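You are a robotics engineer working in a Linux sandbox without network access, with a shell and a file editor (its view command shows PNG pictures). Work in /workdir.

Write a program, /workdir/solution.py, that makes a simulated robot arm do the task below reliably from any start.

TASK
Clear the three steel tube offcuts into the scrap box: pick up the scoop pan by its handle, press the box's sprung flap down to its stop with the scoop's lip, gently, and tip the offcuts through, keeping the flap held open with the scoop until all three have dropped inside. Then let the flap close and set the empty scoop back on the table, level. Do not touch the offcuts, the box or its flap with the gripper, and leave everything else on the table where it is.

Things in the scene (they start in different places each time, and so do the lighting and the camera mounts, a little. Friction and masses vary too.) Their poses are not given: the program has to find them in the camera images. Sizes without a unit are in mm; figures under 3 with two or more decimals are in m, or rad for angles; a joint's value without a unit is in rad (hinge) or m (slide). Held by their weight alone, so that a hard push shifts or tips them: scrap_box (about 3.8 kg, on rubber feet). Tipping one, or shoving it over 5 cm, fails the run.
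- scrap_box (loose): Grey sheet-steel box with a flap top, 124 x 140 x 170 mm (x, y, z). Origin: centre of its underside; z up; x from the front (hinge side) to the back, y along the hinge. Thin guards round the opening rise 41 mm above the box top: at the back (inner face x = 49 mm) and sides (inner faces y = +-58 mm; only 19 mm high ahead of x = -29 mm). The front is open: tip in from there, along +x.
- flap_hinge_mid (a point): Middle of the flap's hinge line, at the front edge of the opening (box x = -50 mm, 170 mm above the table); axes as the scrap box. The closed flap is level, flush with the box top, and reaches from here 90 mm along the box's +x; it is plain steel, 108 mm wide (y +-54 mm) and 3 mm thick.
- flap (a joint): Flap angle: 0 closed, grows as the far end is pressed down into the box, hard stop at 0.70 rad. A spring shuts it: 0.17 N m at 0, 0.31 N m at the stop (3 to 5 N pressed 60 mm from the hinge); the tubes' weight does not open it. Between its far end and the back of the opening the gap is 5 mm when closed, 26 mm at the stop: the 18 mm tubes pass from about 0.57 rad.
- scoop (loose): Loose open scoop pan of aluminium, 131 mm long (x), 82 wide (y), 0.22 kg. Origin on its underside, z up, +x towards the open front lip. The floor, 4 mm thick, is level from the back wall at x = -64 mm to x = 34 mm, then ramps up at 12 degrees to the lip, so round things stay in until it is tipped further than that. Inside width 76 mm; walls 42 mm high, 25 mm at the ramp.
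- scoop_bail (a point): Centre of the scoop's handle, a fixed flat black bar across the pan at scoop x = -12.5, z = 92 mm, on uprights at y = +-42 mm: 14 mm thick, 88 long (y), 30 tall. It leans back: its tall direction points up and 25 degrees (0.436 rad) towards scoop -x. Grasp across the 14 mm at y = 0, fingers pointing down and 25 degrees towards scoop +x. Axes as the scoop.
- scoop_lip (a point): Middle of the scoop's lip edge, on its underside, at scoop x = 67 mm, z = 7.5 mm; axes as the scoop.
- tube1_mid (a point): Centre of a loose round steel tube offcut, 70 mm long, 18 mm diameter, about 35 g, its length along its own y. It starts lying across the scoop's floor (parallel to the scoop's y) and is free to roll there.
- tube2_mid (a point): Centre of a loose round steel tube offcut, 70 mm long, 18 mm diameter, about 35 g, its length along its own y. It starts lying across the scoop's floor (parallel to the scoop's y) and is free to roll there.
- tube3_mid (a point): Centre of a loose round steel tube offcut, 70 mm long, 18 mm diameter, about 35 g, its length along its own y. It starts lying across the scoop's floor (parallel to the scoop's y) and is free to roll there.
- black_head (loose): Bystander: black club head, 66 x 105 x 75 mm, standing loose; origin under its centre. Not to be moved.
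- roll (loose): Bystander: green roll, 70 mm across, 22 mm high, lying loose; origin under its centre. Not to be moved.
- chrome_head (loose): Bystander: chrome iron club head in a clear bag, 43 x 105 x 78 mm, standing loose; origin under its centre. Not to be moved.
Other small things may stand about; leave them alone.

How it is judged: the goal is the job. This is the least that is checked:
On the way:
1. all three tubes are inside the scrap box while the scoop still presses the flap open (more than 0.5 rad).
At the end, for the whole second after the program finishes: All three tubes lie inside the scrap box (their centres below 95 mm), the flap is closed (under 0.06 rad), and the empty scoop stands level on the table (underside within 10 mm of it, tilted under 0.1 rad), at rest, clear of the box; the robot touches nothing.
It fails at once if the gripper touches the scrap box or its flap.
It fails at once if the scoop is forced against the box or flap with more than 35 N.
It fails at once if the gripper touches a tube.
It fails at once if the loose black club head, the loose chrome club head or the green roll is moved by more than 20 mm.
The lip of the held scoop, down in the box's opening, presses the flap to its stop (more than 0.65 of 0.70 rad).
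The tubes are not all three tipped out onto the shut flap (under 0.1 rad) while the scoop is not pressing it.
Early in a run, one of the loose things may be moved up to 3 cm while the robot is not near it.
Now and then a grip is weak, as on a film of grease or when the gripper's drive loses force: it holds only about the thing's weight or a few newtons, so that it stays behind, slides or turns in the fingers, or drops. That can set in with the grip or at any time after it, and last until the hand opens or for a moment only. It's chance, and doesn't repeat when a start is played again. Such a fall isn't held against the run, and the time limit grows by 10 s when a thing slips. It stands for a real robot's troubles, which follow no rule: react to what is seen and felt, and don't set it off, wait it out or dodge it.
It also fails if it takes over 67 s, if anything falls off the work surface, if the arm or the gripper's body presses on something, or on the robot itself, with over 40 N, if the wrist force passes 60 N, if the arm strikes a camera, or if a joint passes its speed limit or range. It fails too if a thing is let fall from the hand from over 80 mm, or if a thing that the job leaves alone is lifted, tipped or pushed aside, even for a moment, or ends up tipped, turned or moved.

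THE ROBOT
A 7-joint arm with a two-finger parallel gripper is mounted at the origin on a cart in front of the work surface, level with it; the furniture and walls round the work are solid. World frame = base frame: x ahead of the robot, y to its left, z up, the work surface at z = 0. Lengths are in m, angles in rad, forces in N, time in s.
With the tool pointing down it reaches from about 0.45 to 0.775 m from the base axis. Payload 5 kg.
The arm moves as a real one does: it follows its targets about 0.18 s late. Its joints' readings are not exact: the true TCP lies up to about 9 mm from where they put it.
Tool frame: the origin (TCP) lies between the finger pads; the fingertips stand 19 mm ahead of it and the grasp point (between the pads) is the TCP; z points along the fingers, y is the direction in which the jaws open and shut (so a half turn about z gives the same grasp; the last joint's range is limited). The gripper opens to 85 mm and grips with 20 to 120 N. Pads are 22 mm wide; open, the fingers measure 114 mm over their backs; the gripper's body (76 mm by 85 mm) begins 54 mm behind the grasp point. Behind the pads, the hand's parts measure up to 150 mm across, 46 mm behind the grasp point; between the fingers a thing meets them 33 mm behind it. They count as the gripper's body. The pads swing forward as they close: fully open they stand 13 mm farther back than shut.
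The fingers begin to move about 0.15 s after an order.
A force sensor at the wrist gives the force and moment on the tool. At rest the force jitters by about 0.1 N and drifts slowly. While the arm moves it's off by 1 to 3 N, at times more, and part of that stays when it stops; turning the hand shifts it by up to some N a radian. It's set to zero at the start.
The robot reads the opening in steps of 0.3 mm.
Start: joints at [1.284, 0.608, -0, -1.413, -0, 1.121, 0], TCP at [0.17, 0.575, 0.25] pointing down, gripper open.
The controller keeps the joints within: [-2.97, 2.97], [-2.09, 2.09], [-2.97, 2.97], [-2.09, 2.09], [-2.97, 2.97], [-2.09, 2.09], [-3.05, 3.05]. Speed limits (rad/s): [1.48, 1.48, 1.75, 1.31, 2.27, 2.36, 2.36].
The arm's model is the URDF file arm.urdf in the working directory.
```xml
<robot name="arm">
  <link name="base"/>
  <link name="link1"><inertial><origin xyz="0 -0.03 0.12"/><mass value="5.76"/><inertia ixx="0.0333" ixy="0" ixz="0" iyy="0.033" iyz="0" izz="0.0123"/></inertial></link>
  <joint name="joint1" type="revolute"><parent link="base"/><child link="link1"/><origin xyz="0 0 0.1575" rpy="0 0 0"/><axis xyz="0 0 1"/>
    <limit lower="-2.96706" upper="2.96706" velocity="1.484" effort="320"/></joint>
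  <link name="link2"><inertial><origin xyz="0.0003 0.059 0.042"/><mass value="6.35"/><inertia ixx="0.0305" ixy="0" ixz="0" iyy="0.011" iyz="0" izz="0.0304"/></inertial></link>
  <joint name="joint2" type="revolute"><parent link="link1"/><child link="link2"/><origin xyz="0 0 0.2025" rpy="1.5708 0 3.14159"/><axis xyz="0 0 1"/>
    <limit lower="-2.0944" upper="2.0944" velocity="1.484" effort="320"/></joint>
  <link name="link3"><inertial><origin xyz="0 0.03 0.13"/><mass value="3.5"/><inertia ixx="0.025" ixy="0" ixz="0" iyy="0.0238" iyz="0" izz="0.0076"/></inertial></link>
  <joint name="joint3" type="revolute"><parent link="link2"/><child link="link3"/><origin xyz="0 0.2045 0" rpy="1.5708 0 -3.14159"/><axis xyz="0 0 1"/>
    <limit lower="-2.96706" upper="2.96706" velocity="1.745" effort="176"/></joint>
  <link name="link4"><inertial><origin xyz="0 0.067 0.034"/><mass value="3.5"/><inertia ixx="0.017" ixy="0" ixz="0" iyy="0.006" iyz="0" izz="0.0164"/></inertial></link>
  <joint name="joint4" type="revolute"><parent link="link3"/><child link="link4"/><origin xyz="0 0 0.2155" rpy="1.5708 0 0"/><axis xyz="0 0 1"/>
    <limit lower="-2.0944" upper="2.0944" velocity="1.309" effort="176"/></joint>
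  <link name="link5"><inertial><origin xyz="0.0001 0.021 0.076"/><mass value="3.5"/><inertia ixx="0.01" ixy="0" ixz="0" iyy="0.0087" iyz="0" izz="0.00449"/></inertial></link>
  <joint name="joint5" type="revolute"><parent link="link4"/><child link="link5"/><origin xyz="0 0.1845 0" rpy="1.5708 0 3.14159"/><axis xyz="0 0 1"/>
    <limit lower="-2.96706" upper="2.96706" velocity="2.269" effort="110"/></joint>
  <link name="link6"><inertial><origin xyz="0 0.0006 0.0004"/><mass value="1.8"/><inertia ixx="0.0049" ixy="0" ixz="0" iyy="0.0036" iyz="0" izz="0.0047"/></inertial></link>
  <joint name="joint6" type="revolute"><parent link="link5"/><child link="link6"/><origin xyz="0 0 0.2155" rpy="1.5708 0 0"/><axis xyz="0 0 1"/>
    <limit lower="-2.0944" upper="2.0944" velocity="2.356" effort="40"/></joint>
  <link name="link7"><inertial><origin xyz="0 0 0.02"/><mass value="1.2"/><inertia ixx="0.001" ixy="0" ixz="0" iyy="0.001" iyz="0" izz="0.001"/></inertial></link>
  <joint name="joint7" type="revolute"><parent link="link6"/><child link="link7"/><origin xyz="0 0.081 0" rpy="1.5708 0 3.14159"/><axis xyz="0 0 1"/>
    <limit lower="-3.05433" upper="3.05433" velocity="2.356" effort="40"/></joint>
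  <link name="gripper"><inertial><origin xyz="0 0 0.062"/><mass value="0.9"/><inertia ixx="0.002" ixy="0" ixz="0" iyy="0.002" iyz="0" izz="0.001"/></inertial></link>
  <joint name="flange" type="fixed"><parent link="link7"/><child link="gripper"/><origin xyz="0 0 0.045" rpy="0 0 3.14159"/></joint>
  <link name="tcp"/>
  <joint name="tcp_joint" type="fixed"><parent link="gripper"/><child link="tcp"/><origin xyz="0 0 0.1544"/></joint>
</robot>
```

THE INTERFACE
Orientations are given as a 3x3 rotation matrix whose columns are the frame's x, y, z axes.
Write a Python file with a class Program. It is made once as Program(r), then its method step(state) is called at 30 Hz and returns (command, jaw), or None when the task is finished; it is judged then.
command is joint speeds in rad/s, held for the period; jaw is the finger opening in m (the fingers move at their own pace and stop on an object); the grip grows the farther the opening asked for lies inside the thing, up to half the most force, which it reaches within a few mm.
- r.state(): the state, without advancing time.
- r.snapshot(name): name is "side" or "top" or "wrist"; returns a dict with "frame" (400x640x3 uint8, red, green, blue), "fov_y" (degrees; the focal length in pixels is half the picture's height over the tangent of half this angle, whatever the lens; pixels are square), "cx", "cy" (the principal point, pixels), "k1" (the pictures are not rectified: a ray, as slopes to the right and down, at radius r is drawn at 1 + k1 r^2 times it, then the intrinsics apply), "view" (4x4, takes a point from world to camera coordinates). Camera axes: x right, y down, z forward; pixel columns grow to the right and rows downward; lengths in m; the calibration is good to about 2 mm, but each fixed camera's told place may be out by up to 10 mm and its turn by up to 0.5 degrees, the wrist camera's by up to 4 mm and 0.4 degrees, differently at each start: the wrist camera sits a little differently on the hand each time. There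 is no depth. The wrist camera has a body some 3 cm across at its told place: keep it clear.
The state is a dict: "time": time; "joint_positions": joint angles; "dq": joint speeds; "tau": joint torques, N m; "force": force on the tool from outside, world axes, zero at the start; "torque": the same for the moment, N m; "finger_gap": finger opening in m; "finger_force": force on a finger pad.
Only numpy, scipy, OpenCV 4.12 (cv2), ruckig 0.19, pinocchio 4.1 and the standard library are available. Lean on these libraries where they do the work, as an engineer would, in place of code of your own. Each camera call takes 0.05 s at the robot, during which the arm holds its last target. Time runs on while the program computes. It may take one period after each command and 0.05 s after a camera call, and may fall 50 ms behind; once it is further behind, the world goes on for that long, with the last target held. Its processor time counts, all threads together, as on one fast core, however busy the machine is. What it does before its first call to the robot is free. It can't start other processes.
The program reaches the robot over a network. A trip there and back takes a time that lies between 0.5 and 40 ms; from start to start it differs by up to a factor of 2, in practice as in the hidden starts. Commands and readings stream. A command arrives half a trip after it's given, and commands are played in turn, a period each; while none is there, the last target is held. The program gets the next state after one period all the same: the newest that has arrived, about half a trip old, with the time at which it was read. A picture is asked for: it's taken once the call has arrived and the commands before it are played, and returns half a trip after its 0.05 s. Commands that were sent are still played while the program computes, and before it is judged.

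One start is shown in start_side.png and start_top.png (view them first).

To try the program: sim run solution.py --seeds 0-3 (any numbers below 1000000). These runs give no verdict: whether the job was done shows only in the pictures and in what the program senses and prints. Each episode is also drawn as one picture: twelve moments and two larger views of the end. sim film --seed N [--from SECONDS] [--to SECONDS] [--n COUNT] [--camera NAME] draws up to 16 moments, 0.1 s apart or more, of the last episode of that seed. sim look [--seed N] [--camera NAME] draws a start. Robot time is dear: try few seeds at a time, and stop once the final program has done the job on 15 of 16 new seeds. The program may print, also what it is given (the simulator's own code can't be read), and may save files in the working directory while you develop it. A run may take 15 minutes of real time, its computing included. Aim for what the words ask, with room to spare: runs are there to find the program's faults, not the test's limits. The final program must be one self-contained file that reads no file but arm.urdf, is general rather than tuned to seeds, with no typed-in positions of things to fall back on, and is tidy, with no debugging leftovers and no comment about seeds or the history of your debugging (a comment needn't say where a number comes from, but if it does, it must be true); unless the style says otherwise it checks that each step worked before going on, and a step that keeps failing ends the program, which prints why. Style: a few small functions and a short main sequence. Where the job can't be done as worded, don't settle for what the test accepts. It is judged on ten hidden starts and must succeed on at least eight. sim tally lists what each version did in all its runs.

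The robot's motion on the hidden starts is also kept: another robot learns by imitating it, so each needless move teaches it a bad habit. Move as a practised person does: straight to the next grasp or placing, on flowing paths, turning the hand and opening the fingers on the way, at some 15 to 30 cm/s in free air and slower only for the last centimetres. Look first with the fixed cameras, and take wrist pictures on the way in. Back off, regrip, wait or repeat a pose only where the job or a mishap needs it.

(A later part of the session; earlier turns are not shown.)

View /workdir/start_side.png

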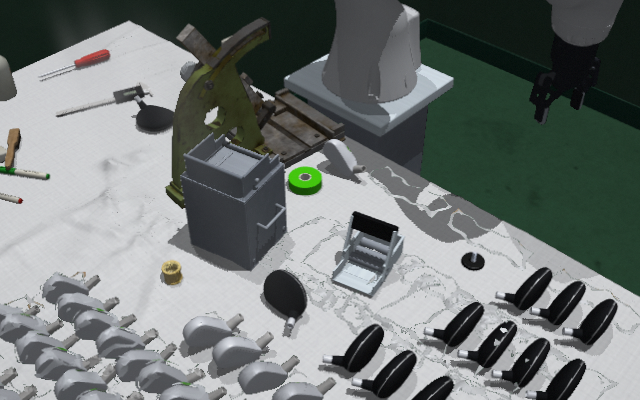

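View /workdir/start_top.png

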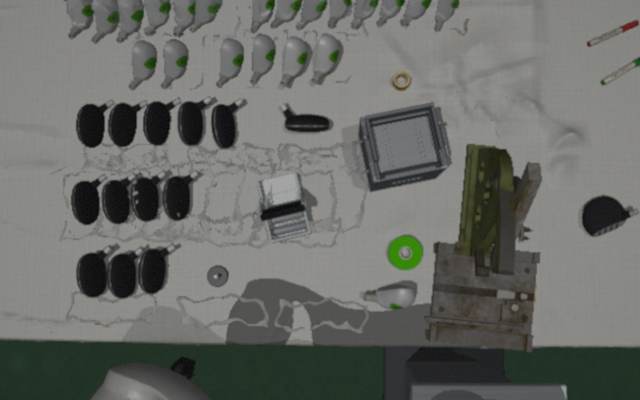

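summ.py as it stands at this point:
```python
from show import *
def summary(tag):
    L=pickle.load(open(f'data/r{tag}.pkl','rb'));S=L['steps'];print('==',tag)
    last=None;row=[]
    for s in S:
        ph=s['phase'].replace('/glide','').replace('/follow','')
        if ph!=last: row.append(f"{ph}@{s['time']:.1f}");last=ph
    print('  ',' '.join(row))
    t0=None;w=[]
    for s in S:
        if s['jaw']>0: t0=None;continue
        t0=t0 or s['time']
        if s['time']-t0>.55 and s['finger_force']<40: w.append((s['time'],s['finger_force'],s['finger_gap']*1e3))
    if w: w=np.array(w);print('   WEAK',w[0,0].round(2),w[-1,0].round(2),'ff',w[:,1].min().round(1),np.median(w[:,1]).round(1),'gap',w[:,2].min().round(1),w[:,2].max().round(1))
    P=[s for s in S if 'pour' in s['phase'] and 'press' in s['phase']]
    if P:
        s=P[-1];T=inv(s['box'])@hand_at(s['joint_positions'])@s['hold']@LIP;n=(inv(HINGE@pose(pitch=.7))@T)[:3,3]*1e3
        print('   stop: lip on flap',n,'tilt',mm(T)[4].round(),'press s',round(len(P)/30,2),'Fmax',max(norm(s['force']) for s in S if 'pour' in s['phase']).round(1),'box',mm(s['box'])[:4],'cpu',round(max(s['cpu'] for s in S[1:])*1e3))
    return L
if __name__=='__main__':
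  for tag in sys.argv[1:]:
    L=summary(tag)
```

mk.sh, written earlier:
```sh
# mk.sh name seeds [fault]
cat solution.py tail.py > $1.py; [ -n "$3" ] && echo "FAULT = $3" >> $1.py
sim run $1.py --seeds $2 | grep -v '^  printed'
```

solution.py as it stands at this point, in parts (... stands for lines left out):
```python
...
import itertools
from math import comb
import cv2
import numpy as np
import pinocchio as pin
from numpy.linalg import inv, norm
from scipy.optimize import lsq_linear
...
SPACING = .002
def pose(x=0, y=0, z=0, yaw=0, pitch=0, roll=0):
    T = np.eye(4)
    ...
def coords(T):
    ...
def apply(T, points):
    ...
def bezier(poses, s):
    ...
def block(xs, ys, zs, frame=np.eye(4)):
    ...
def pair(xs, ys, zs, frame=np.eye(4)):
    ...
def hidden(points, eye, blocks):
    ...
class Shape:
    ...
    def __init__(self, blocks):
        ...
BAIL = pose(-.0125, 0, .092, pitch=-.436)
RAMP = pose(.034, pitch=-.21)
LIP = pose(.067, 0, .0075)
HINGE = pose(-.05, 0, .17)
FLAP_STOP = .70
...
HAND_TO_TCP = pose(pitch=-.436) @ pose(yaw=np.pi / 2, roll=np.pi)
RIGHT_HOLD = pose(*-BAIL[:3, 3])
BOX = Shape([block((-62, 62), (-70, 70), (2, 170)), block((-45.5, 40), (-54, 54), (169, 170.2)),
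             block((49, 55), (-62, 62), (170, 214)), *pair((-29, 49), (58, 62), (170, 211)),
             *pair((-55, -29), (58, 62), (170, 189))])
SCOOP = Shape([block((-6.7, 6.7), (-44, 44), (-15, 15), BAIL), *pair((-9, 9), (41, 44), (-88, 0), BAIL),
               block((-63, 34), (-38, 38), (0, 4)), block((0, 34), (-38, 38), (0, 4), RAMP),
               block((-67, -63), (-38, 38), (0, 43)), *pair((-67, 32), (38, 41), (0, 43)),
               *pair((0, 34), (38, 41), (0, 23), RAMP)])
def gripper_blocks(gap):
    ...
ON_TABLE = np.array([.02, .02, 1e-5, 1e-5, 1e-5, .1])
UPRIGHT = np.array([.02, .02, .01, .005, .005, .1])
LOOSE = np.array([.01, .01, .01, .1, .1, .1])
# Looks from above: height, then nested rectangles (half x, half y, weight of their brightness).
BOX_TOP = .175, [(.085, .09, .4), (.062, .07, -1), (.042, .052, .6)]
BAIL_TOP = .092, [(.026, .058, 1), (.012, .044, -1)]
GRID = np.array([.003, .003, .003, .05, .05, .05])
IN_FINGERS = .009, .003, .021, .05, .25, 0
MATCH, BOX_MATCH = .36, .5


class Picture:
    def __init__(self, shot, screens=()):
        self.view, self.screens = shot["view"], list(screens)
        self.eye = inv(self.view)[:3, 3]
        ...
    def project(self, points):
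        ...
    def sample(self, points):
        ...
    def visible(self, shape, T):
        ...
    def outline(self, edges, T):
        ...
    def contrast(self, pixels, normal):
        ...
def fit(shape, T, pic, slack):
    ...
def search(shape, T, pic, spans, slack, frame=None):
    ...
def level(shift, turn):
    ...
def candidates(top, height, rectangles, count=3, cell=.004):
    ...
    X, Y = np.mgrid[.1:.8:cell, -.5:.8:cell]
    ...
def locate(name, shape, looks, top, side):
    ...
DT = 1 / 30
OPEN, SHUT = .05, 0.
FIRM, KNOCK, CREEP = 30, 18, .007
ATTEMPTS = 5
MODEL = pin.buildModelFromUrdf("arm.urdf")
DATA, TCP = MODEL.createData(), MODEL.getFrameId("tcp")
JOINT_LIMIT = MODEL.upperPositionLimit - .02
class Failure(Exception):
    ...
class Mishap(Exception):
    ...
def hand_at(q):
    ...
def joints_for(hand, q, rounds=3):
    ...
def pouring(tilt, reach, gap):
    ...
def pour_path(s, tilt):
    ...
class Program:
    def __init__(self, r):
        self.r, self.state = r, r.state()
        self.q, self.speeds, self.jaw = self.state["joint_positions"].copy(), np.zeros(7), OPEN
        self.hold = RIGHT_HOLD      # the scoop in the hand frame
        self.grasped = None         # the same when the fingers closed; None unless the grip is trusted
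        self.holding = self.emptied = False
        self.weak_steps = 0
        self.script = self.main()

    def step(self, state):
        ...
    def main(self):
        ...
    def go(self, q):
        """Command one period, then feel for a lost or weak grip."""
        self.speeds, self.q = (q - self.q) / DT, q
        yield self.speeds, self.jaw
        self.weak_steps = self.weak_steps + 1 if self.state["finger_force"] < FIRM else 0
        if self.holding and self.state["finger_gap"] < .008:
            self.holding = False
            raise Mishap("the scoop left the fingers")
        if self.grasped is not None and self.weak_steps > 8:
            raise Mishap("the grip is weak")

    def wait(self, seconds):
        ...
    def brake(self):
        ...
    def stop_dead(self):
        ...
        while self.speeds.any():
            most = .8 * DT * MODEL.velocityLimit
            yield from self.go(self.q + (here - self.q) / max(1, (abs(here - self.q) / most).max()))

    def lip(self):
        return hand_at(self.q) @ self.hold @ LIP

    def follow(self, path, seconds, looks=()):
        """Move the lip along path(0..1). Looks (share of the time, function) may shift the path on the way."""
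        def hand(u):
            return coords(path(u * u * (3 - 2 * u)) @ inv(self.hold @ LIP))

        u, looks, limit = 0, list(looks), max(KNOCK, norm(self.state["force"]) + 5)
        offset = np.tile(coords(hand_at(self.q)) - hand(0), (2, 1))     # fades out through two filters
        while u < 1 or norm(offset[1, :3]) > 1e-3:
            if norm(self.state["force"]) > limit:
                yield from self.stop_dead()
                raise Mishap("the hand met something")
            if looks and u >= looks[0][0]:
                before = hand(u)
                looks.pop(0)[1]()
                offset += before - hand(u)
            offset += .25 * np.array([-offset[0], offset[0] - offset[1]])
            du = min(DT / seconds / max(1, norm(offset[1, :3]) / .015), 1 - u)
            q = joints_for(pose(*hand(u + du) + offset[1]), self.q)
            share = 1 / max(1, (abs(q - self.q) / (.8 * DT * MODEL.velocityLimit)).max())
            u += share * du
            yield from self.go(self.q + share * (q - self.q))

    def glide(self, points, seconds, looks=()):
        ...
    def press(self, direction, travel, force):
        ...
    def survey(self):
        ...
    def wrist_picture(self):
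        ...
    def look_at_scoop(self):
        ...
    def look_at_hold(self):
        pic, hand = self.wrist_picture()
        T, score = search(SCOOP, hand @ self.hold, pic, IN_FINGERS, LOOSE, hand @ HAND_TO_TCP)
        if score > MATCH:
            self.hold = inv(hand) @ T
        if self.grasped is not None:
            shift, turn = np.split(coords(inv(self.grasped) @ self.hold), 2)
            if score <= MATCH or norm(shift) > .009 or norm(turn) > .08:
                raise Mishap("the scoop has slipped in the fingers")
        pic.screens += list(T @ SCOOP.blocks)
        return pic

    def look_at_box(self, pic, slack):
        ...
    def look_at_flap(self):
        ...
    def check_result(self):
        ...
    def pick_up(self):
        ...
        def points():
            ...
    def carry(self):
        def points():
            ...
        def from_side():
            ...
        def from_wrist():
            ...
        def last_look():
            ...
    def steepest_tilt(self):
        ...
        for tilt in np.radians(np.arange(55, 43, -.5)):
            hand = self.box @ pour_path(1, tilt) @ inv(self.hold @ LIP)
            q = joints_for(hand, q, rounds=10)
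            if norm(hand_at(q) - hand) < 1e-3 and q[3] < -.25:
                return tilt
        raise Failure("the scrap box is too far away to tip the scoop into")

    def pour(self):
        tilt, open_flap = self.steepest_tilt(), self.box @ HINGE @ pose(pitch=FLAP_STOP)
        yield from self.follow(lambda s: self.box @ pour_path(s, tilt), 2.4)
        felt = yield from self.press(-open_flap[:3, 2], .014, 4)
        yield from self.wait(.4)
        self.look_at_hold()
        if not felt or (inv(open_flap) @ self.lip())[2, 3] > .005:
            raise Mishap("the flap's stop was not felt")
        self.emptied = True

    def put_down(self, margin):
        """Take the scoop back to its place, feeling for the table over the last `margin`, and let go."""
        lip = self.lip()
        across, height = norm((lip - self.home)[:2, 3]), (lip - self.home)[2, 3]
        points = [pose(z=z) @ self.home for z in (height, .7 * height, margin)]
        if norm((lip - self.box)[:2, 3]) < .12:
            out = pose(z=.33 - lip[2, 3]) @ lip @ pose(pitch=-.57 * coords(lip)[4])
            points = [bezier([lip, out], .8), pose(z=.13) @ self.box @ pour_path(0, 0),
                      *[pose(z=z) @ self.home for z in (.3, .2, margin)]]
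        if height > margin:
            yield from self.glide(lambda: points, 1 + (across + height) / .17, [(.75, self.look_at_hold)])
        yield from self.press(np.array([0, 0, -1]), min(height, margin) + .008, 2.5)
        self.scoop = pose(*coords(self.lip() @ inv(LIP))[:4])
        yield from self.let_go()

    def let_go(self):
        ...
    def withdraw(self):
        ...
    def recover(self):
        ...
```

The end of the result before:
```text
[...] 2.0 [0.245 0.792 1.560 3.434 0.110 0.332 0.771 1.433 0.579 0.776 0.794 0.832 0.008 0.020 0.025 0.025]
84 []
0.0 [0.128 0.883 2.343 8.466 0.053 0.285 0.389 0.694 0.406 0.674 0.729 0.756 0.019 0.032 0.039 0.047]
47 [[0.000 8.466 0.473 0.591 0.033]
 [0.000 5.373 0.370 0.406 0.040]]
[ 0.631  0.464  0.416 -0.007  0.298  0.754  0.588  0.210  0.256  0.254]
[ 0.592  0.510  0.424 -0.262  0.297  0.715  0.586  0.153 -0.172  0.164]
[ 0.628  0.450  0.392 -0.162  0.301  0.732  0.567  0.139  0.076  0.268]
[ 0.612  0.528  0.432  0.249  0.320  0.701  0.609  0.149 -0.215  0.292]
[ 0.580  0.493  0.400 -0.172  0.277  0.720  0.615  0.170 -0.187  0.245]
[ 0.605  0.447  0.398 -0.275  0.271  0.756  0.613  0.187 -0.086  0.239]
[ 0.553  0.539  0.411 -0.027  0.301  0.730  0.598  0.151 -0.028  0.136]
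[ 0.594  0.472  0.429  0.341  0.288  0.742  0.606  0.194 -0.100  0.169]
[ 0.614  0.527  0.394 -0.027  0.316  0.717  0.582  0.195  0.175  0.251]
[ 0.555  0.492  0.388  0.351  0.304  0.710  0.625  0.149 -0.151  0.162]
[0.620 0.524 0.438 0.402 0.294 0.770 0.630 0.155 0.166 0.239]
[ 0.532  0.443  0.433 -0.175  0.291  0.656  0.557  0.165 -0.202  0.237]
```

```bash
cd /workdir; python - <<'E'
s=open('solution.py').read()
s=s.replace("MATCH, BOX_MATCH = .36, .5","MATCH, BOX_MATCH = .42, .55")
s=s.replace("""        self.weak_steps = self.weak_steps + 1 if self.state["finger_force"] < FIRM else 0
""","""        weak = self.holding and self.state["finger_force"] < FIRM
        self.hold_in_doubt |= self.weak_steps > 0 and not weak
        self.weak_steps = self.weak_steps + 1 if weak else 0
""").replace("if self.grasped is not None and self.weak_steps > 8:","if self.grasped is not None and self.weak_steps > 8 and not self.over_box():")
s=s.replace("self.holding = self.emptied = False","self.holding = self.hold_in_doubt = self.emptied = False")
s=s.replace("""            if looks and u >= looks[0][0]:
""","""            if self.holding and self.hold_in_doubt:
                looks.insert(0, (u, self.look_at_hold))
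            if looks and u >= looks[0][0]:
""").replace("""        pic, hand = self.wrist_picture()
        T, score = search(SCOOP, hand""","""        pic, hand = self.wrist_picture()
        self.hold_in_doubt = False
        T, score = search(SCOOP, hand""")
s=s.replace("""    def follow(""","""    def over_box(self):
        return norm((self.lip() - self.box)[:2, 3]) < .12

    def follow(""").replace("if norm((lip - self.box)[:2, 3]) < .12:","if self.over_box():")
s=s.replace("""    def pour(self):
""","""    def pour(self):
        self.grasped = None
""").replace(".014, 4)",".022, 4)").replace("(.75, self.look_at_hold)","(.8, self.look_at_hold)")
open('solution.py','w').write(s)
E
sh mk.sh d0 10 "(6.45,6.8,.018)" & sh mk.sh d1 12 "(7.5,11.8,.0143)" & sh mk.sh d2 13 "(13.0,13.35,.018)" & sh mk.sh d3 14 "(3.2,4.4,.0143)"; wait
```

```text
seed 12: ran (15.12 s, 0.21 s of it while the program computed)
  peaks (forces smoothed over 0.04 s; joint_speed as a share of its limit): {'wrist_N': 9.25, 'joint_speed': 0.61}
    log 12164029
    At 12.1 s: the scoop left the fingers
    Stopped: lost
seed 12 drawn, picture: /workdir/pics/film_31_12.png
1 run
seed 13: ran (16.74 s, 0.18 s of it while the program computed)
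  peaks (forces smoothed over 0.04 s; joint_speed as a share of its limit): {'wrist_N': 10.12, 'joint_speed': 0.68}
    log 87467124
    At 13.6 s: the scoop left the fingers
    Stopped: lost
seed 13 drawn, picture: /workdir/pics/film_29_13.png
1 run
seed 14: ran (21.17 s, 0.2 s of it while the program computed)
  peaks (forces smoothed over 0.04 s; joint_speed as a share of its limit): {'wrist_N': 10.12, 'joint_speed': 0.71}
    log 5678129
    At 4.1 s: the grip is weak
    At 4.7 s: the scoop left the fingers
seed 14 drawn, picture: /workdir/pics/film_28_14.png
1 run
seed 10: ran (28.23 s, 0.19 s of it while the program computed)
  peaks (forces smoothed over 0.04 s; joint_speed as a share of its limit): {'wrist_N': 26.22, 'joint_speed': 0.7}
    log 2603451
    At 7.2 s: the hand met something
seed 10 drawn, picture: /workdir/pics/film_30_10.png
1 run
```

View /workdir/pics/film_31_12.png

View /workdir/pics/film_29_13.png

View /workdir/pics/film_30_10.png

```bash
cd /workdir; python summ.py 12164029 87467124 5678129 2603451; python show.py 2603451 6.4 8 2 | cut -c1-150;  python show.py 12164029 7.4 12.4 5 b| cut -c1-150
```

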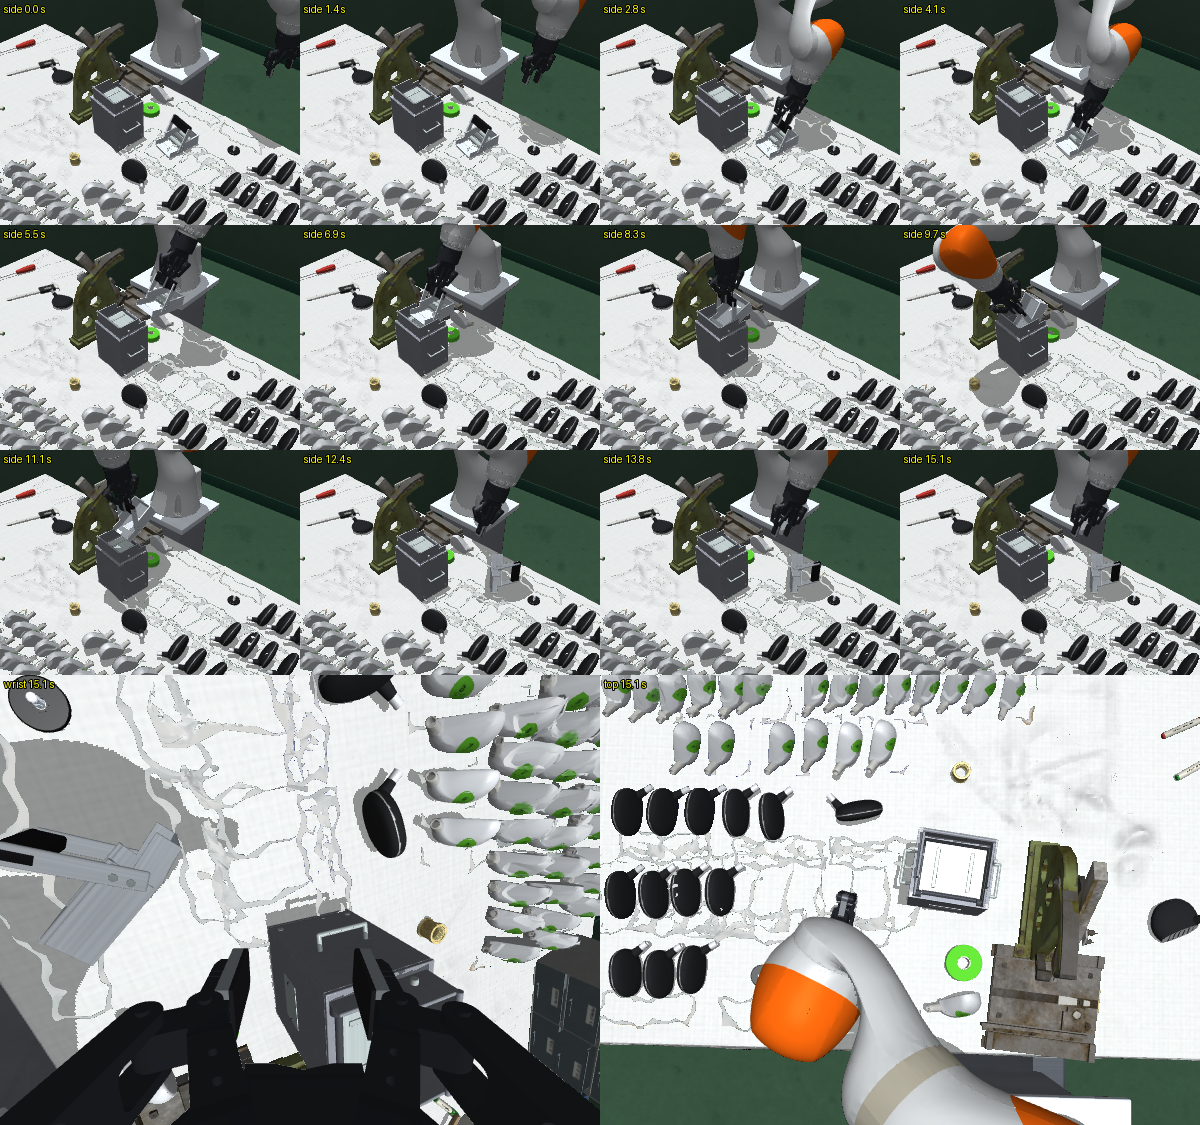

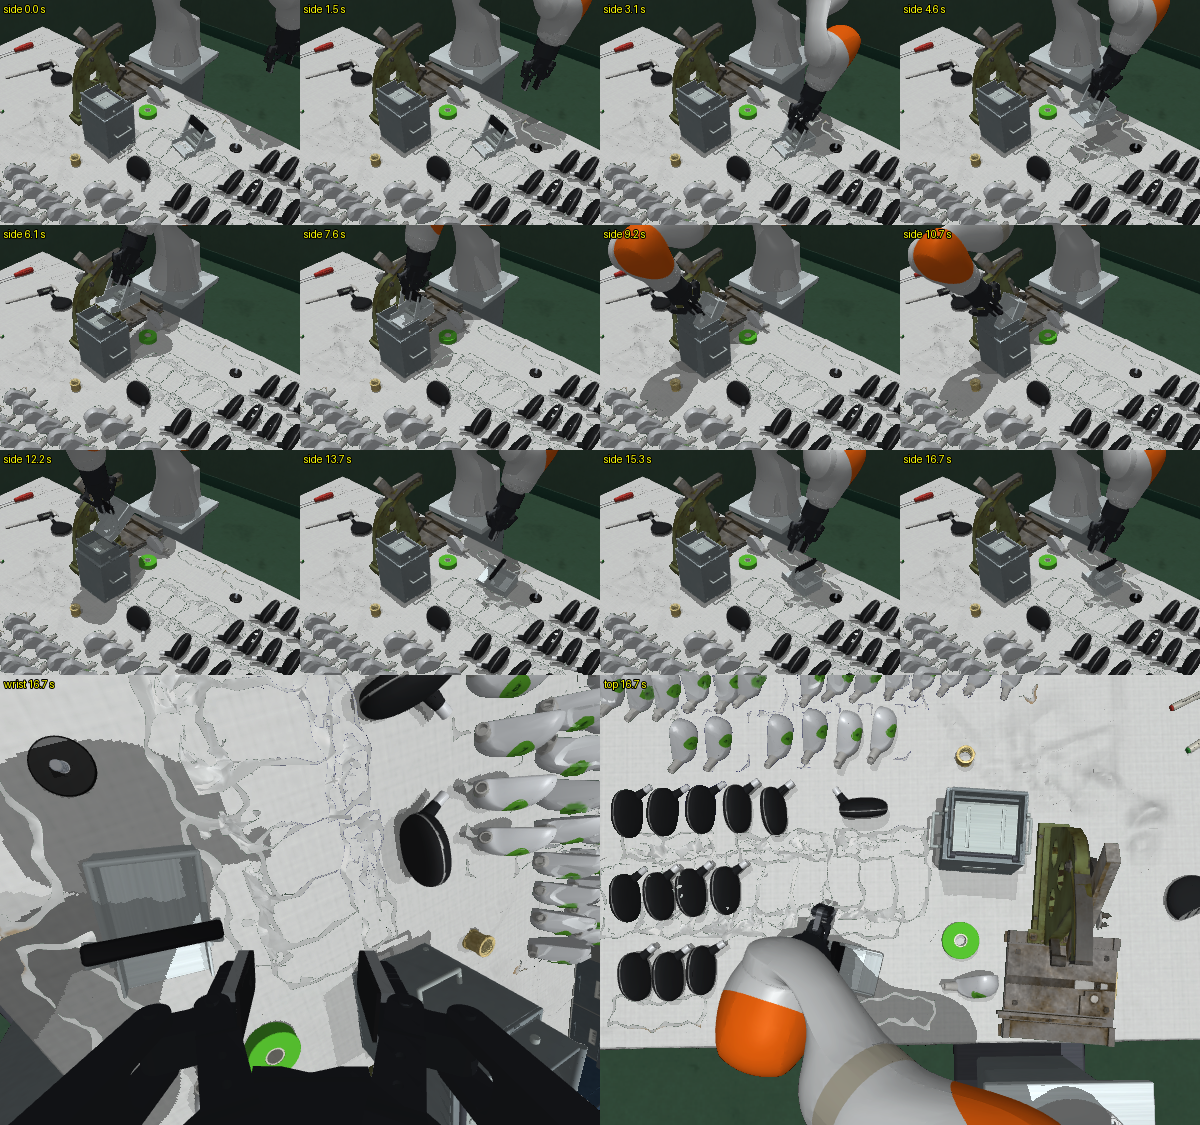

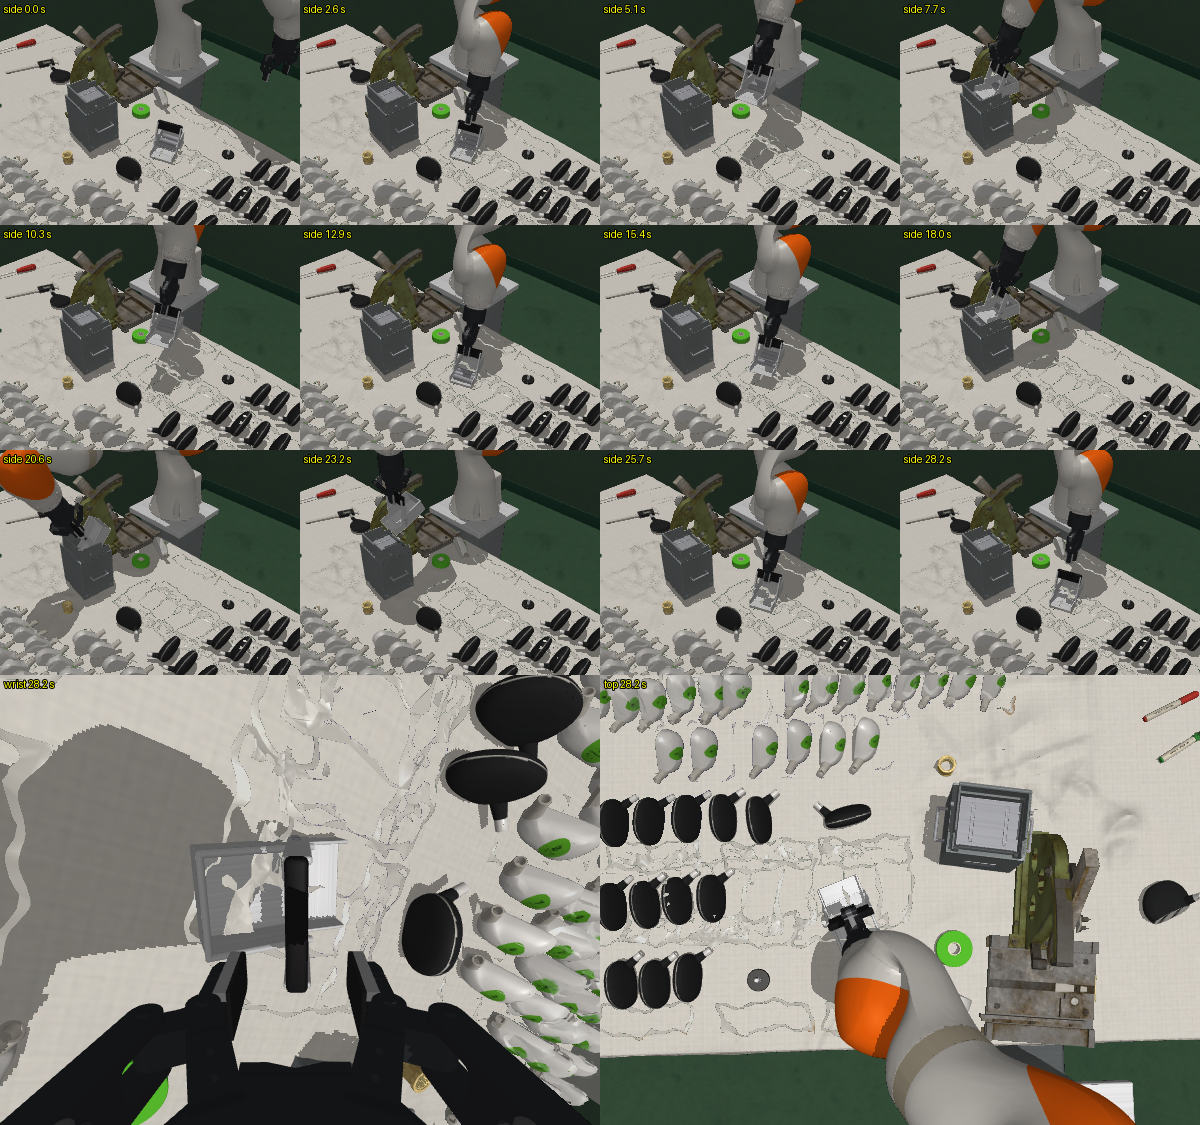

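```text
== 12164029
   pick_up/go@0.0 pick_up/wait/go@3.1 carry/go@3.7 pour/go@7.1 pour/press/go@9.5 pour/press/stop_dead/go@9.7 pour/wait/go@9.8 put_down/go@10.2 recover/brake/go@12.1 recover/let_go/wait/go@12.3 recover/wait/go@12.6 @13.7
   WEAK 3.8 12.25 ff 0.0 9.8 gap 0.0 14.3
   stop: lip on flap [59.6  0.1  1.1] tilt 55.0 press s 0.3 Fmax 9.5 box [570.0 208.4   4.7  -8.4] cpu 66
== 87467124
   pick_up/go@0.0 pick_up/wait/go@2.9 carry/go@3.5 pour/go@6.9 pour/press/go@9.3 pour/press/stop_dead/go@10.7 pour/wait/go@10.7 put_down/go@11.1 recover/brake/go@13.6 recover/let_go/wait/go@13.9 recover/wait/go@14.2 @15.3
   WEAK 13.18 13.84 ff 0.0 0.0 gap 0.0 18.0
   stop: lip on flap [59.6  0.1 -6.7] tilt 55.0 press s 1.43 Fmax 11.3 box [623.8 163.9   6.6  -5.7] cpu 60
== 5678129
   pick_up/go@0.0 pick_up/wait/go@3.1 carry/go@3.7 recover/brake/go@4.1 recover/put_down/press/go@4.3 recover/brake/go@4.7 recover/let_go/wait/go@4.9 pick_up/go@5.2 pick_up/wait/go@6.4 carry/go@7.0 pour/go@10.3 pour/press/go@12.7 pour/press/stop_dead/go@14.0 pour/wait/go@14.1 put_down/go@14.5 put_down/press/go@18.1 put_down/press/stop_dead/go@18.8 put_down/let_go/wait/go@18.8 withdraw/go@19.2 @19.8
   WEAK 3.71 4.85 ff 0.0 0.5 gap 0.0 14.3
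   stop: lip on flap [58.7  0.0 -5.2] tilt 51.0 press s 1.37 Fmax 11.1 box [648.3 146.6   4.8  11.4] cpu 69
== 2603451
   pick_up/go@0.0 pick_up/wait/go@3.0 carry/go@3.7 pour/go@7.0 pour/stop_dead/go@7.1 recover/brake/go@7.2 recover/put_down/go@7.4 recover/put_down/press/go@11.3 recover/put_down/press/stop_dead/go@12.8 recover/put_down/let_go/wait/go@12.8 pick_up/go@13.2 pick_up/wait/go@14.1 carry/go@14.7 pour/go@18.1 pour/press/go@20.5 pour/press/stop_dead/go@21.5 pour/wait/go@21.5 put_down/go@21.9 put_down/press/go@25.5 put_down/press/stop_dead/go@25.8 put_down/let_go/wait/go@25.9 withdraw/go@26.2 @26.8
   WEAK 6.62 15.0 ff 0.0 0.8 gap 14.0 18.0
   stop: lip on flap [59.2  0.1 -3.7] tilt 54.0 press s 1.0 Fmax 27.2 box [639.2 121.9   0.1  -8.9] cpu 66
3 1.5 wrist scoop [501.1 382.5  -6.9  21.3  -0.1  -0.1] 0.67 [ 160.4  -75.6 -128.4   11.3   -7.1   -1.6]
4 2.0 wrist scoop [501.5 383.0  -5.2  20.9  -0.3  -0.0] 0.66 [ 67.0 -23.3 -99.2   2.4  -2.0  -0.1]
5 2.5 wrist scoop [501.2 382.8  -3.7  20.9  -0.4  -0.1] 0.63 [ 25.8  -2.7 -49.6   0.1  -0.6  -0.1]
6 3.1 top box [625.1 149.5  -0.0  -8.6  -0.0  -0.0] 0.75 
7 3.7 wrist scoop [498.9 382.0  -1.7  21.1  -0.3   0.3] 0.54 [-2.9 -0.0  1.8  0.2 -0.3  0.3]
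8 4.2 wrist scoop [498.0 381.3  31.6  21.0  -0.8   0.1] 0.56 [-3.5 -0.0  1.9  0.2  0.1  0.2]
9 5.1 side box [635.2 137.2  -0.0  -8.8   0.0  -0.0] 0.65 
10 6.0 wrist scoop [576.8 173.8 242.6  -4.9  -6.1   0.4] 0.66 [-3.2  0.2  2.1  0.4 -0.1  0.6]
10 6.0 wrist box [640.2 121.2  -1.6  -9.1  -0.1   0.2] 0.8 
11 6.3 wrist scoop [587.5 145.0 215.5  -8.2  -4.7  -0.4] 0.64 [-3.2  0.1  2.3  0.3 -0.1 -0.1]
11 6.3 wrist box [639.4 121.8   0.1  -8.9  -0.2   0.4] 0.71 
12 7.0 wrist scoop [596.7 131.8 169.8  -9.1  -1.8   0.2] 0.62 [ 0.7  3.0 -6.7  0.1 -0.1  0.2]
13 7.4 wrist scoop [596.7 131.7 170.0  -9.1  -1.6  -0.4] 0.62 [ 0.2  2.7 -6.4  0.0  0.1 -0.5]
14 10.5 wrist scoop [502.1 376.3 129.9  20.4  -1.5  -0.4] 0.62 [ 1.6  3.2 -2.3  0.2 -1.4 -0.9]
15 13.2 wrist scoop [498.7 379.6  -1.1  20.3   0.4  -0.2] 0.46 [ 1.2  1.3 -7.8 -0.5 -1.0 -1.1]
16 13.6 wrist scoop [498.0 379.4  -1.5  20.5  -0.2  -0.2] 0.56 [ 0.4  0.8 -6.1 -0.1 -1.1 -0.7]
17 13.8 wrist scoop [498.2 379.3  -1.9  20.6  -0.3  -0.2] 0.55 [ 0.5  0.1 -3.9  0.1 -0.6 -0.4]
18 13.9 wrist scoop [498.2 379.3  -1.6  20.7  -0.3  -0.0] 0.56 [ 0.3 -0.1 -1.8  0.3 -0.4 -0.1]
19 14.2 top box [631.7 129.3   0.1  -8.3  -0.0  -0.0] 0.76 
20 14.7 wrist scoop [498.3 378.9  -3.9  20.5  -0.5  -0.5] 0.54 [-0.5 -0.6 -2.6 -0.1 -0.4 -0.5]
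21 15.0 wrist scoop [496.5 378.6  -1.0  20.7   0.1   0.0] 0.54 [-1.7 -0.1 -2.6  0.1  0.2  0.0]
22 15.3 wrist scoop [496.4 378.7  30.3  20.7  -0.7   0.2] 0.57 [-1.9  0.3 -2.2  0.2  0.2  0.2]
23 16.3 side box [635.1 137.0   0.1  -9.0   0.0  -0.0] 0.66 
24 17.1 wrist scoop [576.8 172.9 242.4  -5.3  -6.1  -0.0] 0.66 [-1.6  0.4 -2.0  0.2  0.0  0.1]
24 17.1 wrist box [640.5 121.3  -1.9  -9.0  -0.1   0.2] 0.8 
25 17.5 wrist scoop [587.4 145.5 216.0  -7.9  -4.8   0.2] 0.64 [-1.6  0.4 -2.0  0.5  0.0  0.4]
25 17.5 wrist box [639.2 121.9   0.1  -8.9  -0.2   0.3] 0.72 
26 21.9 wrist scoop [588.1 130.3 178.9  -9.3  53.7  -1.0] 0.57 [-1.1  0.8 -1.8  0.2 -0.1 -0.2]
27 24.8 wrist scoop [500.3 370.7 125.1  19.5   0.4  -0.2] 0.61 [-1.9  0.6 -2.0  0.2  0.2 -0.4]
28 26.8 wrist scoop [498.7 378.9  -3.7  20.1  -0.4  -0.1] 0.61 [ 21.9   0.4 -54.6  -0.1  -0.2  -0.5]
29 26.8 top box [631.6 129.3   0.1  -8.2  -0.0  -0.0] 0.76 
6.42 carry/glide/follow/go  [ 13.9  10.2 220.8   0.3  -4.3  -0.5] F [ 0.5 -1.6 -5.1] M [ 8.4 86.8 -4.3] gap 13.4 ff 58 cpu 0
6.49 carry/glide/follow/go  [ 15.3   7.4 216.4   0.1  -4.0  -0.5] F [-0.3 -0.4 -3.7] M [ 9.4 83.3 -1.8] gap 13.4 ff 58 cpu 0
6.56 carry/glide/follow/go  [ 16.3   5.2 211.8  -0.0  -3.7  -0.5] F [-0.6 -0.3 -3.5] M [12.8 83.0 -1.7] gap 13.4 ff 58 cpu 0
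6.62 carry/glide/follow/go  [ 17.1   3.5 207.0  -0.1  -3.3  -0.5] F [ 0.3  0.3 -1.0] M [ 8.4 52.9 -2.3] gap 14.6 ff 0 cpu 0
6.69 carry/glide/follow/go  [ 17.8   2.1 202.5  -0.1  -3.0  -0.4] F [ 0.6 -0.8 -0.3] M [ 6.2 50.9 -1.0] gap 18.0 ff 0 cpu 0
6.76 carry/glide/follow/go  [ 18.1   1.3 198.3  -0.1  -2.7  -0.3] F [-0.0 -0.3  0.1] M [ 6.5 45.8  0.8] gap 18.0 ff 0 cpu 0
6.83 carry/glide/follow/go  [ 18.5   0.8 194.8  -0.1  -2.4  -0.2] F [ 0.2 -0.1  1.8] M [ 5.0 21.8 -0.9] gap 18.0 ff 1 cpu 0
6.89 carry/glide/follow/go  [ 18.6   0.5 191.8  -0.1  -2.2  -0.2] F [ 0.9 -0.0  2.2] M [ 3.3 10.2  1.8] gap 18.0 ff 1 cpu 0
6.96 pour/follow/go         [ 18.6   0.3 189.6  -0.1  -2.0  -0.1] F [ 0.9 -0.1  1.1] M [ 3.9 20.5  0.1] gap 18.0 ff 1 cpu 3
7.03 pour/follow/go         [ 23.1   2.9 179.4  -0.2  -1.8   0.3] F [-4.9 -0.0 17.0] M [ 5.5 68.3 -1.6] gap 13.1 ff 62 cpu 43
7.14 ur/follow/stop_dead/go [ 23.5   3.1 179.1  -0.2  -1.7   0.3] F [-5.8 -0.9 26.5] M [-33.6 -14.7 -10.9] gap 13.1 ff 63 cpu 0
7.21 recover/brake/go       [ 23.7   3.2 179.1  -0.2  -1.7   0.3] F [3.4 0.2 9.4] M [  2.0 -77.8   5.4] gap 13.1 ff 62 cpu 0
7.28 recover/brake/go       [ 23.7   3.2 179.2  -0.2  -1.8   0.3] F [ 1.4 -0.5  6.7] M [ -6.8 -43.3  -1.3] gap 13.1 ff 61 cpu 0
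7.34 recover/brake/go       [ 23.6   3.2 179.2  -0.2  -1.8   0.3] F [ 1.1 -0.2  4.2] M [ -1.4 -17.8   1.5] gap 13.1 ff 61 cpu 0
7.41 t_down/glide/follow/go [ 23.1   2.9 179.3  -0.3  -1.6  -0.4] F [ 0.8 -0.3  3.2] M [ 2.2 -2.2 -1.1] gap 13.1 ff 61 cpu 38
7.53 t_down/glide/follow/go [ 23.0   2.9 179.3  -0.3  -1.6  -0.4] F [ 0.7 -0.2  2.4] M [4.5 8.0 0.5] gap 13.1 ff 61 cpu 1
7.59 t_down/glide/follow/go [ 22.9   2.9 179.4  -0.3  -1.6  -0.4] F [ 0.2  0.2 -1.1] M [ 9.8 46.9  1.8] gap 13.1 ff 60 cpu 0
7.66 t_down/glide/follow/go [ 22.7   2.7 179.7  -0.3  -1.5  -0.4] F [-0.2 -0.4 -4.2] M [10.9 81.3  0.5] gap 13.1 ff 60 cpu 0
7.72 t_down/glide/follow/go [ 22.6   2.7 181.0  -0.3  -1.5  -0.4] F [-0.2 -0.5 -3.9] M [ 9.4 82.5 -0.5] gap 13.1 ff 60 cpu 1
7.79 t_down/glide/follow/go [ 22.6   2.7 183.1  -0.3  -1.5  -0.4] F [-0.0 -0.0 -4.4] M [10.1 79.9  0.8] gap 13.1 ff 60 cpu 0
7.86 t_down/glide/follow/go [ 22.6   2.7 186.1  -0.3  -1.5  -0.4] F [-0.1 -0.3 -3.8] M [10.0 80.8 -0.2] gap 13.1 ff 60 cpu 1
7.92 t_down/glide/follow/go [ 22.6   2.8 190.0  -0.3  -1.5  -0.4] F [ 0.1 -1.2 -4.0] M [ 9.1 81.6  0.2] gap 13.1 ff 60 cpu 0
7.99 t_down/glide/follow/go [ 22.6   2.8 194.5  -0.2  -1.5  -0.4] F [ 0.1 -1.2 -3.8] M [ 9.4 80.1 -0.8] gap 13.1 ff 60 cpu 0
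3 1.5 wrist scoop [483.9 392.5  -1.9 -12.4   0.0   0.1] 0.73 [ 178.4  -28.9 -122.5    1.1   -7.2   -0.1]
4 2.0 wrist scoop [483.3 393.1  -1.1 -12.5  -0.1   0.1] 0.75 [  74.9   -7.0 -100.3    0.2   -1.9    0.0]
5 2.5 wrist scoop [482.6 393.0   0.6 -12.7  -0.1   0.0] 0.71 [ 27.2  -1.1 -51.9  -0.2  -0.3   0.0]
6 3.2 top box [563.2 212.2  -0.0  -8.0  -0.0  -0.0] 0.74 
7 3.7 wrist scoop [482.2 393.0   2.2 -12.7  -0.1  -0.2] 0.62 [-0.5 -0.3  1.6  0.0 -0.1 -0.2]
8 4.0 wrist scoop [482.6 392.8   2.9 -12.7   0.1  -0.3] 0.63 [ 0.1 -0.1 -0.7  0.0  0.2 -0.3]
9 4.3 wrist scoop [482.9 392.6  33.8 -12.6  -0.8  -0.2] 0.63 [ 0.2 -0.1 -1.1  0.0  0.2 -0.2]
10 5.2 side box [564.4 202.6  -0.0  -7.3   0.0  -0.0] 0.71 
11 6.1 wrist scoop [513.9 231.1 242.8  -8.0  -6.2   0.0] 0.64 [ 0.8 -0.1 -1.2  0.0 -0.1 -0.2]
11 6.1 wrist box [571.8 207.7  -6.0  -8.1   0.1   0.7] 0.76 
12 6.4 wrist scoop [518.8 215.0 214.6  -7.7  -4.8   0.0] 0.63 [ 0.7 -0.0 -1.1  0.0 -0.1 -0.2]
12 6.4 wrist box [570.0 208.4   4.7  -8.4  -0.1   0.5] 0.79 
13 10.2 wrist scoop [522.7 214.5 182.3  -8.7  53.2  -0.9] 0.65 [ 5.4 -0.9 -3.9 -0.2 -1.7 -0.8]
14 12.6 wrist scoop [529.3 364.1  -8.4 -11.8   0.1  -0.0] 0.2 [  59.3  -10.3 -191.1    0.3   -1.7   -0.8]
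7.56 pour/follow/go         [ 18.7  -0.4 182.5  -0.0   1.4  -0.1] F [-0.3 -0.2 -3.9] M [ 9.8 70.8  1.8] gap 13.1 ff 63 cpu 0
7.72 pour/follow/go         [ 18.7  -0.6 178.6  -0.1   4.7  -0.1] F [-0.2  0.5 -2.1] M [10.7 58.6  3.6] gap 14.3 ff 1 cpu 0
7.89 pour/follow/go         [ 18.7  -0.7 173.8  -0.1   9.0  -0.1] F [ 0.5 -0.5  1.2] M [ -9.8 -14.0  -0.5] gap 14.3 ff 8 cpu 0
8.06 pour/follow/go         [ 17.9  -0.7 168.2  -0.1  13.9  -0.2] F [-0.3 -0.3  1.7] M [ -6.7 -28.9   1.0] gap 14.3 ff 8 cpu 0
8.22 pour/follow/go         [ 16.3  -0.6 162.1  -0.2  19.5  -0.2] F [0.8 0.7 0.6] M [-18.6 -38.7  -2.0] gap 14.3 ff 7 cpu 0
8.39 pour/follow/go         [ 14.2  -0.3 156.3  -0.1  25.3  -0.1] F [ 2.8 -1.5  3.7] M [-32.0 -81.2   0.7] gap 14.3 ff 9 cpu 0
8.56 pour/follow/go         [ 11.7  -0.1 150.8  -0.1  31.1  -0.1] F [ 2.0 -0.6  4.3] M [ -22.8 -108.3   -0.3] gap 14.3 ff 14 cpu 0
8.72 pour/follow/go         [  8.6   0.1 145.8  -0.1  36.8  -0.1] F [2.6 0.3 1.7] M [ -18.0 -113.1   -0.9] gap 14.3 ff 15 cpu 0
8.89 pour/follow/go         [  5.4   0.2 141.4  -0.1  42.1  -0.1] F [ 2.3 -1.0  1.2] M [ -21.1 -122.5    1.8] gap 14.3 ff 16 cpu 0
9.06 pour/follow/go         [  2.4   0.2 138.0  -0.1  46.7  -0.0] F [3.8 0.2 1.7] M [ -24.2 -138.1    2.0] gap 14.3 ff 17 cpu 0
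9.22 pour/follow/go         [ -0.1   0.1 135.4  -0.1  50.5  -0.0] F [ 3.1 -1.0  1.0] M [ -24.5 -150.0    5.0] gap 14.3 ff 17 cpu 0
9.39 pour/follow/go         [ -2.1   0.1 133.7  -0.0  53.2   0.0] F [ 3.4 -0.4  0.7] M [ -24.3 -160.1    3.8] gap 14.3 ff 17 cpu 0
9.56 pour/press/go          [ -3.2   0.1 132.8  -0.0  54.5   0.0] F [ 4.3 -0.3  1.6] M [ -20.5 -159.8    1.5] gap 14.3 ff 18 cpu 0
9.72 our/press/stop_dead/go [ -3.6   0.1 132.5   0.0  54.9   0.0] F [ 5.4 -0.5  6.3] M [ -14.3 -147.9   -2.0] gap 14.3 ff 20 cpu 0
9.89 pour/wait/go           [ -3.4   0.1 132.5   0.0  54.8   0.0] F [ 4.8 -0.6  4.9] M [ -21.4 -153.0    2.4] gap 14.3 ff 20 cpu 0
10.06 pour/wait/go           [ -3.2   0.1 132.6   0.0  54.8   0.1] F [ 4.0 -0.8  3.2] M [ -25.7 -154.4    4.1] gap 14.3 ff 18 cpu 0
10.28 t_down/glide/follow/go [ -1.4  -1.0 128.4  -0.4  53.2  -0.9] F [ 3.8 -0.4  2.5] M [ -24.8 -153.5    5.4] gap 14.3 ff 18 cpu 0
10.45 t_down/glide/follow/go [ -1.5  -1.1 130.0  -0.4  52.9  -0.9] F [ 3.4 -0.4 -0.8] M [ -25.2 -161.0    4.4] gap 14.3 ff 17 cpu 0
10.62 t_down/glide/follow/go [ -1.4  -1.0 141.7  -0.4  51.0  -0.9] F [ 2.3 -0.5 -1.1] M [ -22.6 -131.7    2.8] gap 14.3 ff 14 cpu 1
10.78 t_down/glide/follow/go [ -1.0  -0.5 164.7  -0.3  46.9  -0.9] F [ 1.3 -1.2 -2.1] M [-13.0 -80.2   0.4] gap 14.3 ff 8 cpu 0
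10.95 t_down/glide/follow/go [ -0.2   1.2 194.3  -0.3  40.8  -0.8] F [ 0.3  1.4 -2.0] M [ -9.9 -61.9   1.9] gap 14.3 ff 5 cpu 0
11.12 t_down/glide/follow/go [  0.3   5.6 224.8  -0.5  33.2  -0.8] F [ 1.1 -1.0 -1.7] M [ -9.9 -40.1   0.9] gap 14.3 ff 4 cpu 0
11.28 t_down/glide/follow/go [ -0.6  15.1 250.9  -0.7  25.1  -0.7] F [-0.8 -0.2 -2.3] M [ -7.7 -11.5   0.1] gap 14.3 ff 3 cpu 0
11.45 t_down/glide/follow/go [ -3.7  31.2 269.2  -1.1  17.4  -0.7] F [-1.4 -1.0 -0.1] M [-3.2 13.2 -1.7] gap 14.3 ff 0 cpu 0
11.62 t_down/glide/follow/go [ -9.4  53.8 277.1  -1.7  10.9  -0.5] F [-1.0 -0.7  2.4] M [-0.9 23.0 -1.3] gap 14.3 ff 0 cpu 0
11.78 t_down/glide/follow/go [-17.3  80.7 272.9  -2.3   6.1  -0.4] F [-1.2  0.6 -0.2] M [ 5.0 34.1 -1.2] gap 14.3 ff 0 cpu 0
11.95 t_down/glide/follow/go [-25.9 107.9 256.2  -3.0   2.9  -0.2] F [-1.2  0.5  1.0] M [ 7.1 37.9  2.3] gap 14.3 ff 0 cpu 0
12.12 recover/brake/go       [-33.9 131.3 227.8  -3.5   1.2  -0.1] F [-0.3  1.4  1.0] M [10.7 41.2  3.1] gap 0.0 ff 0 cpu 0
12.28 recover/let_go/wait/go [-45.2 148.2 199.9  -3.6   2.1   0.7] F [-0.3  1.1 -1.2] M [11.9 46.8  0.9] gap 0.0 ff 0 cpu 0
```

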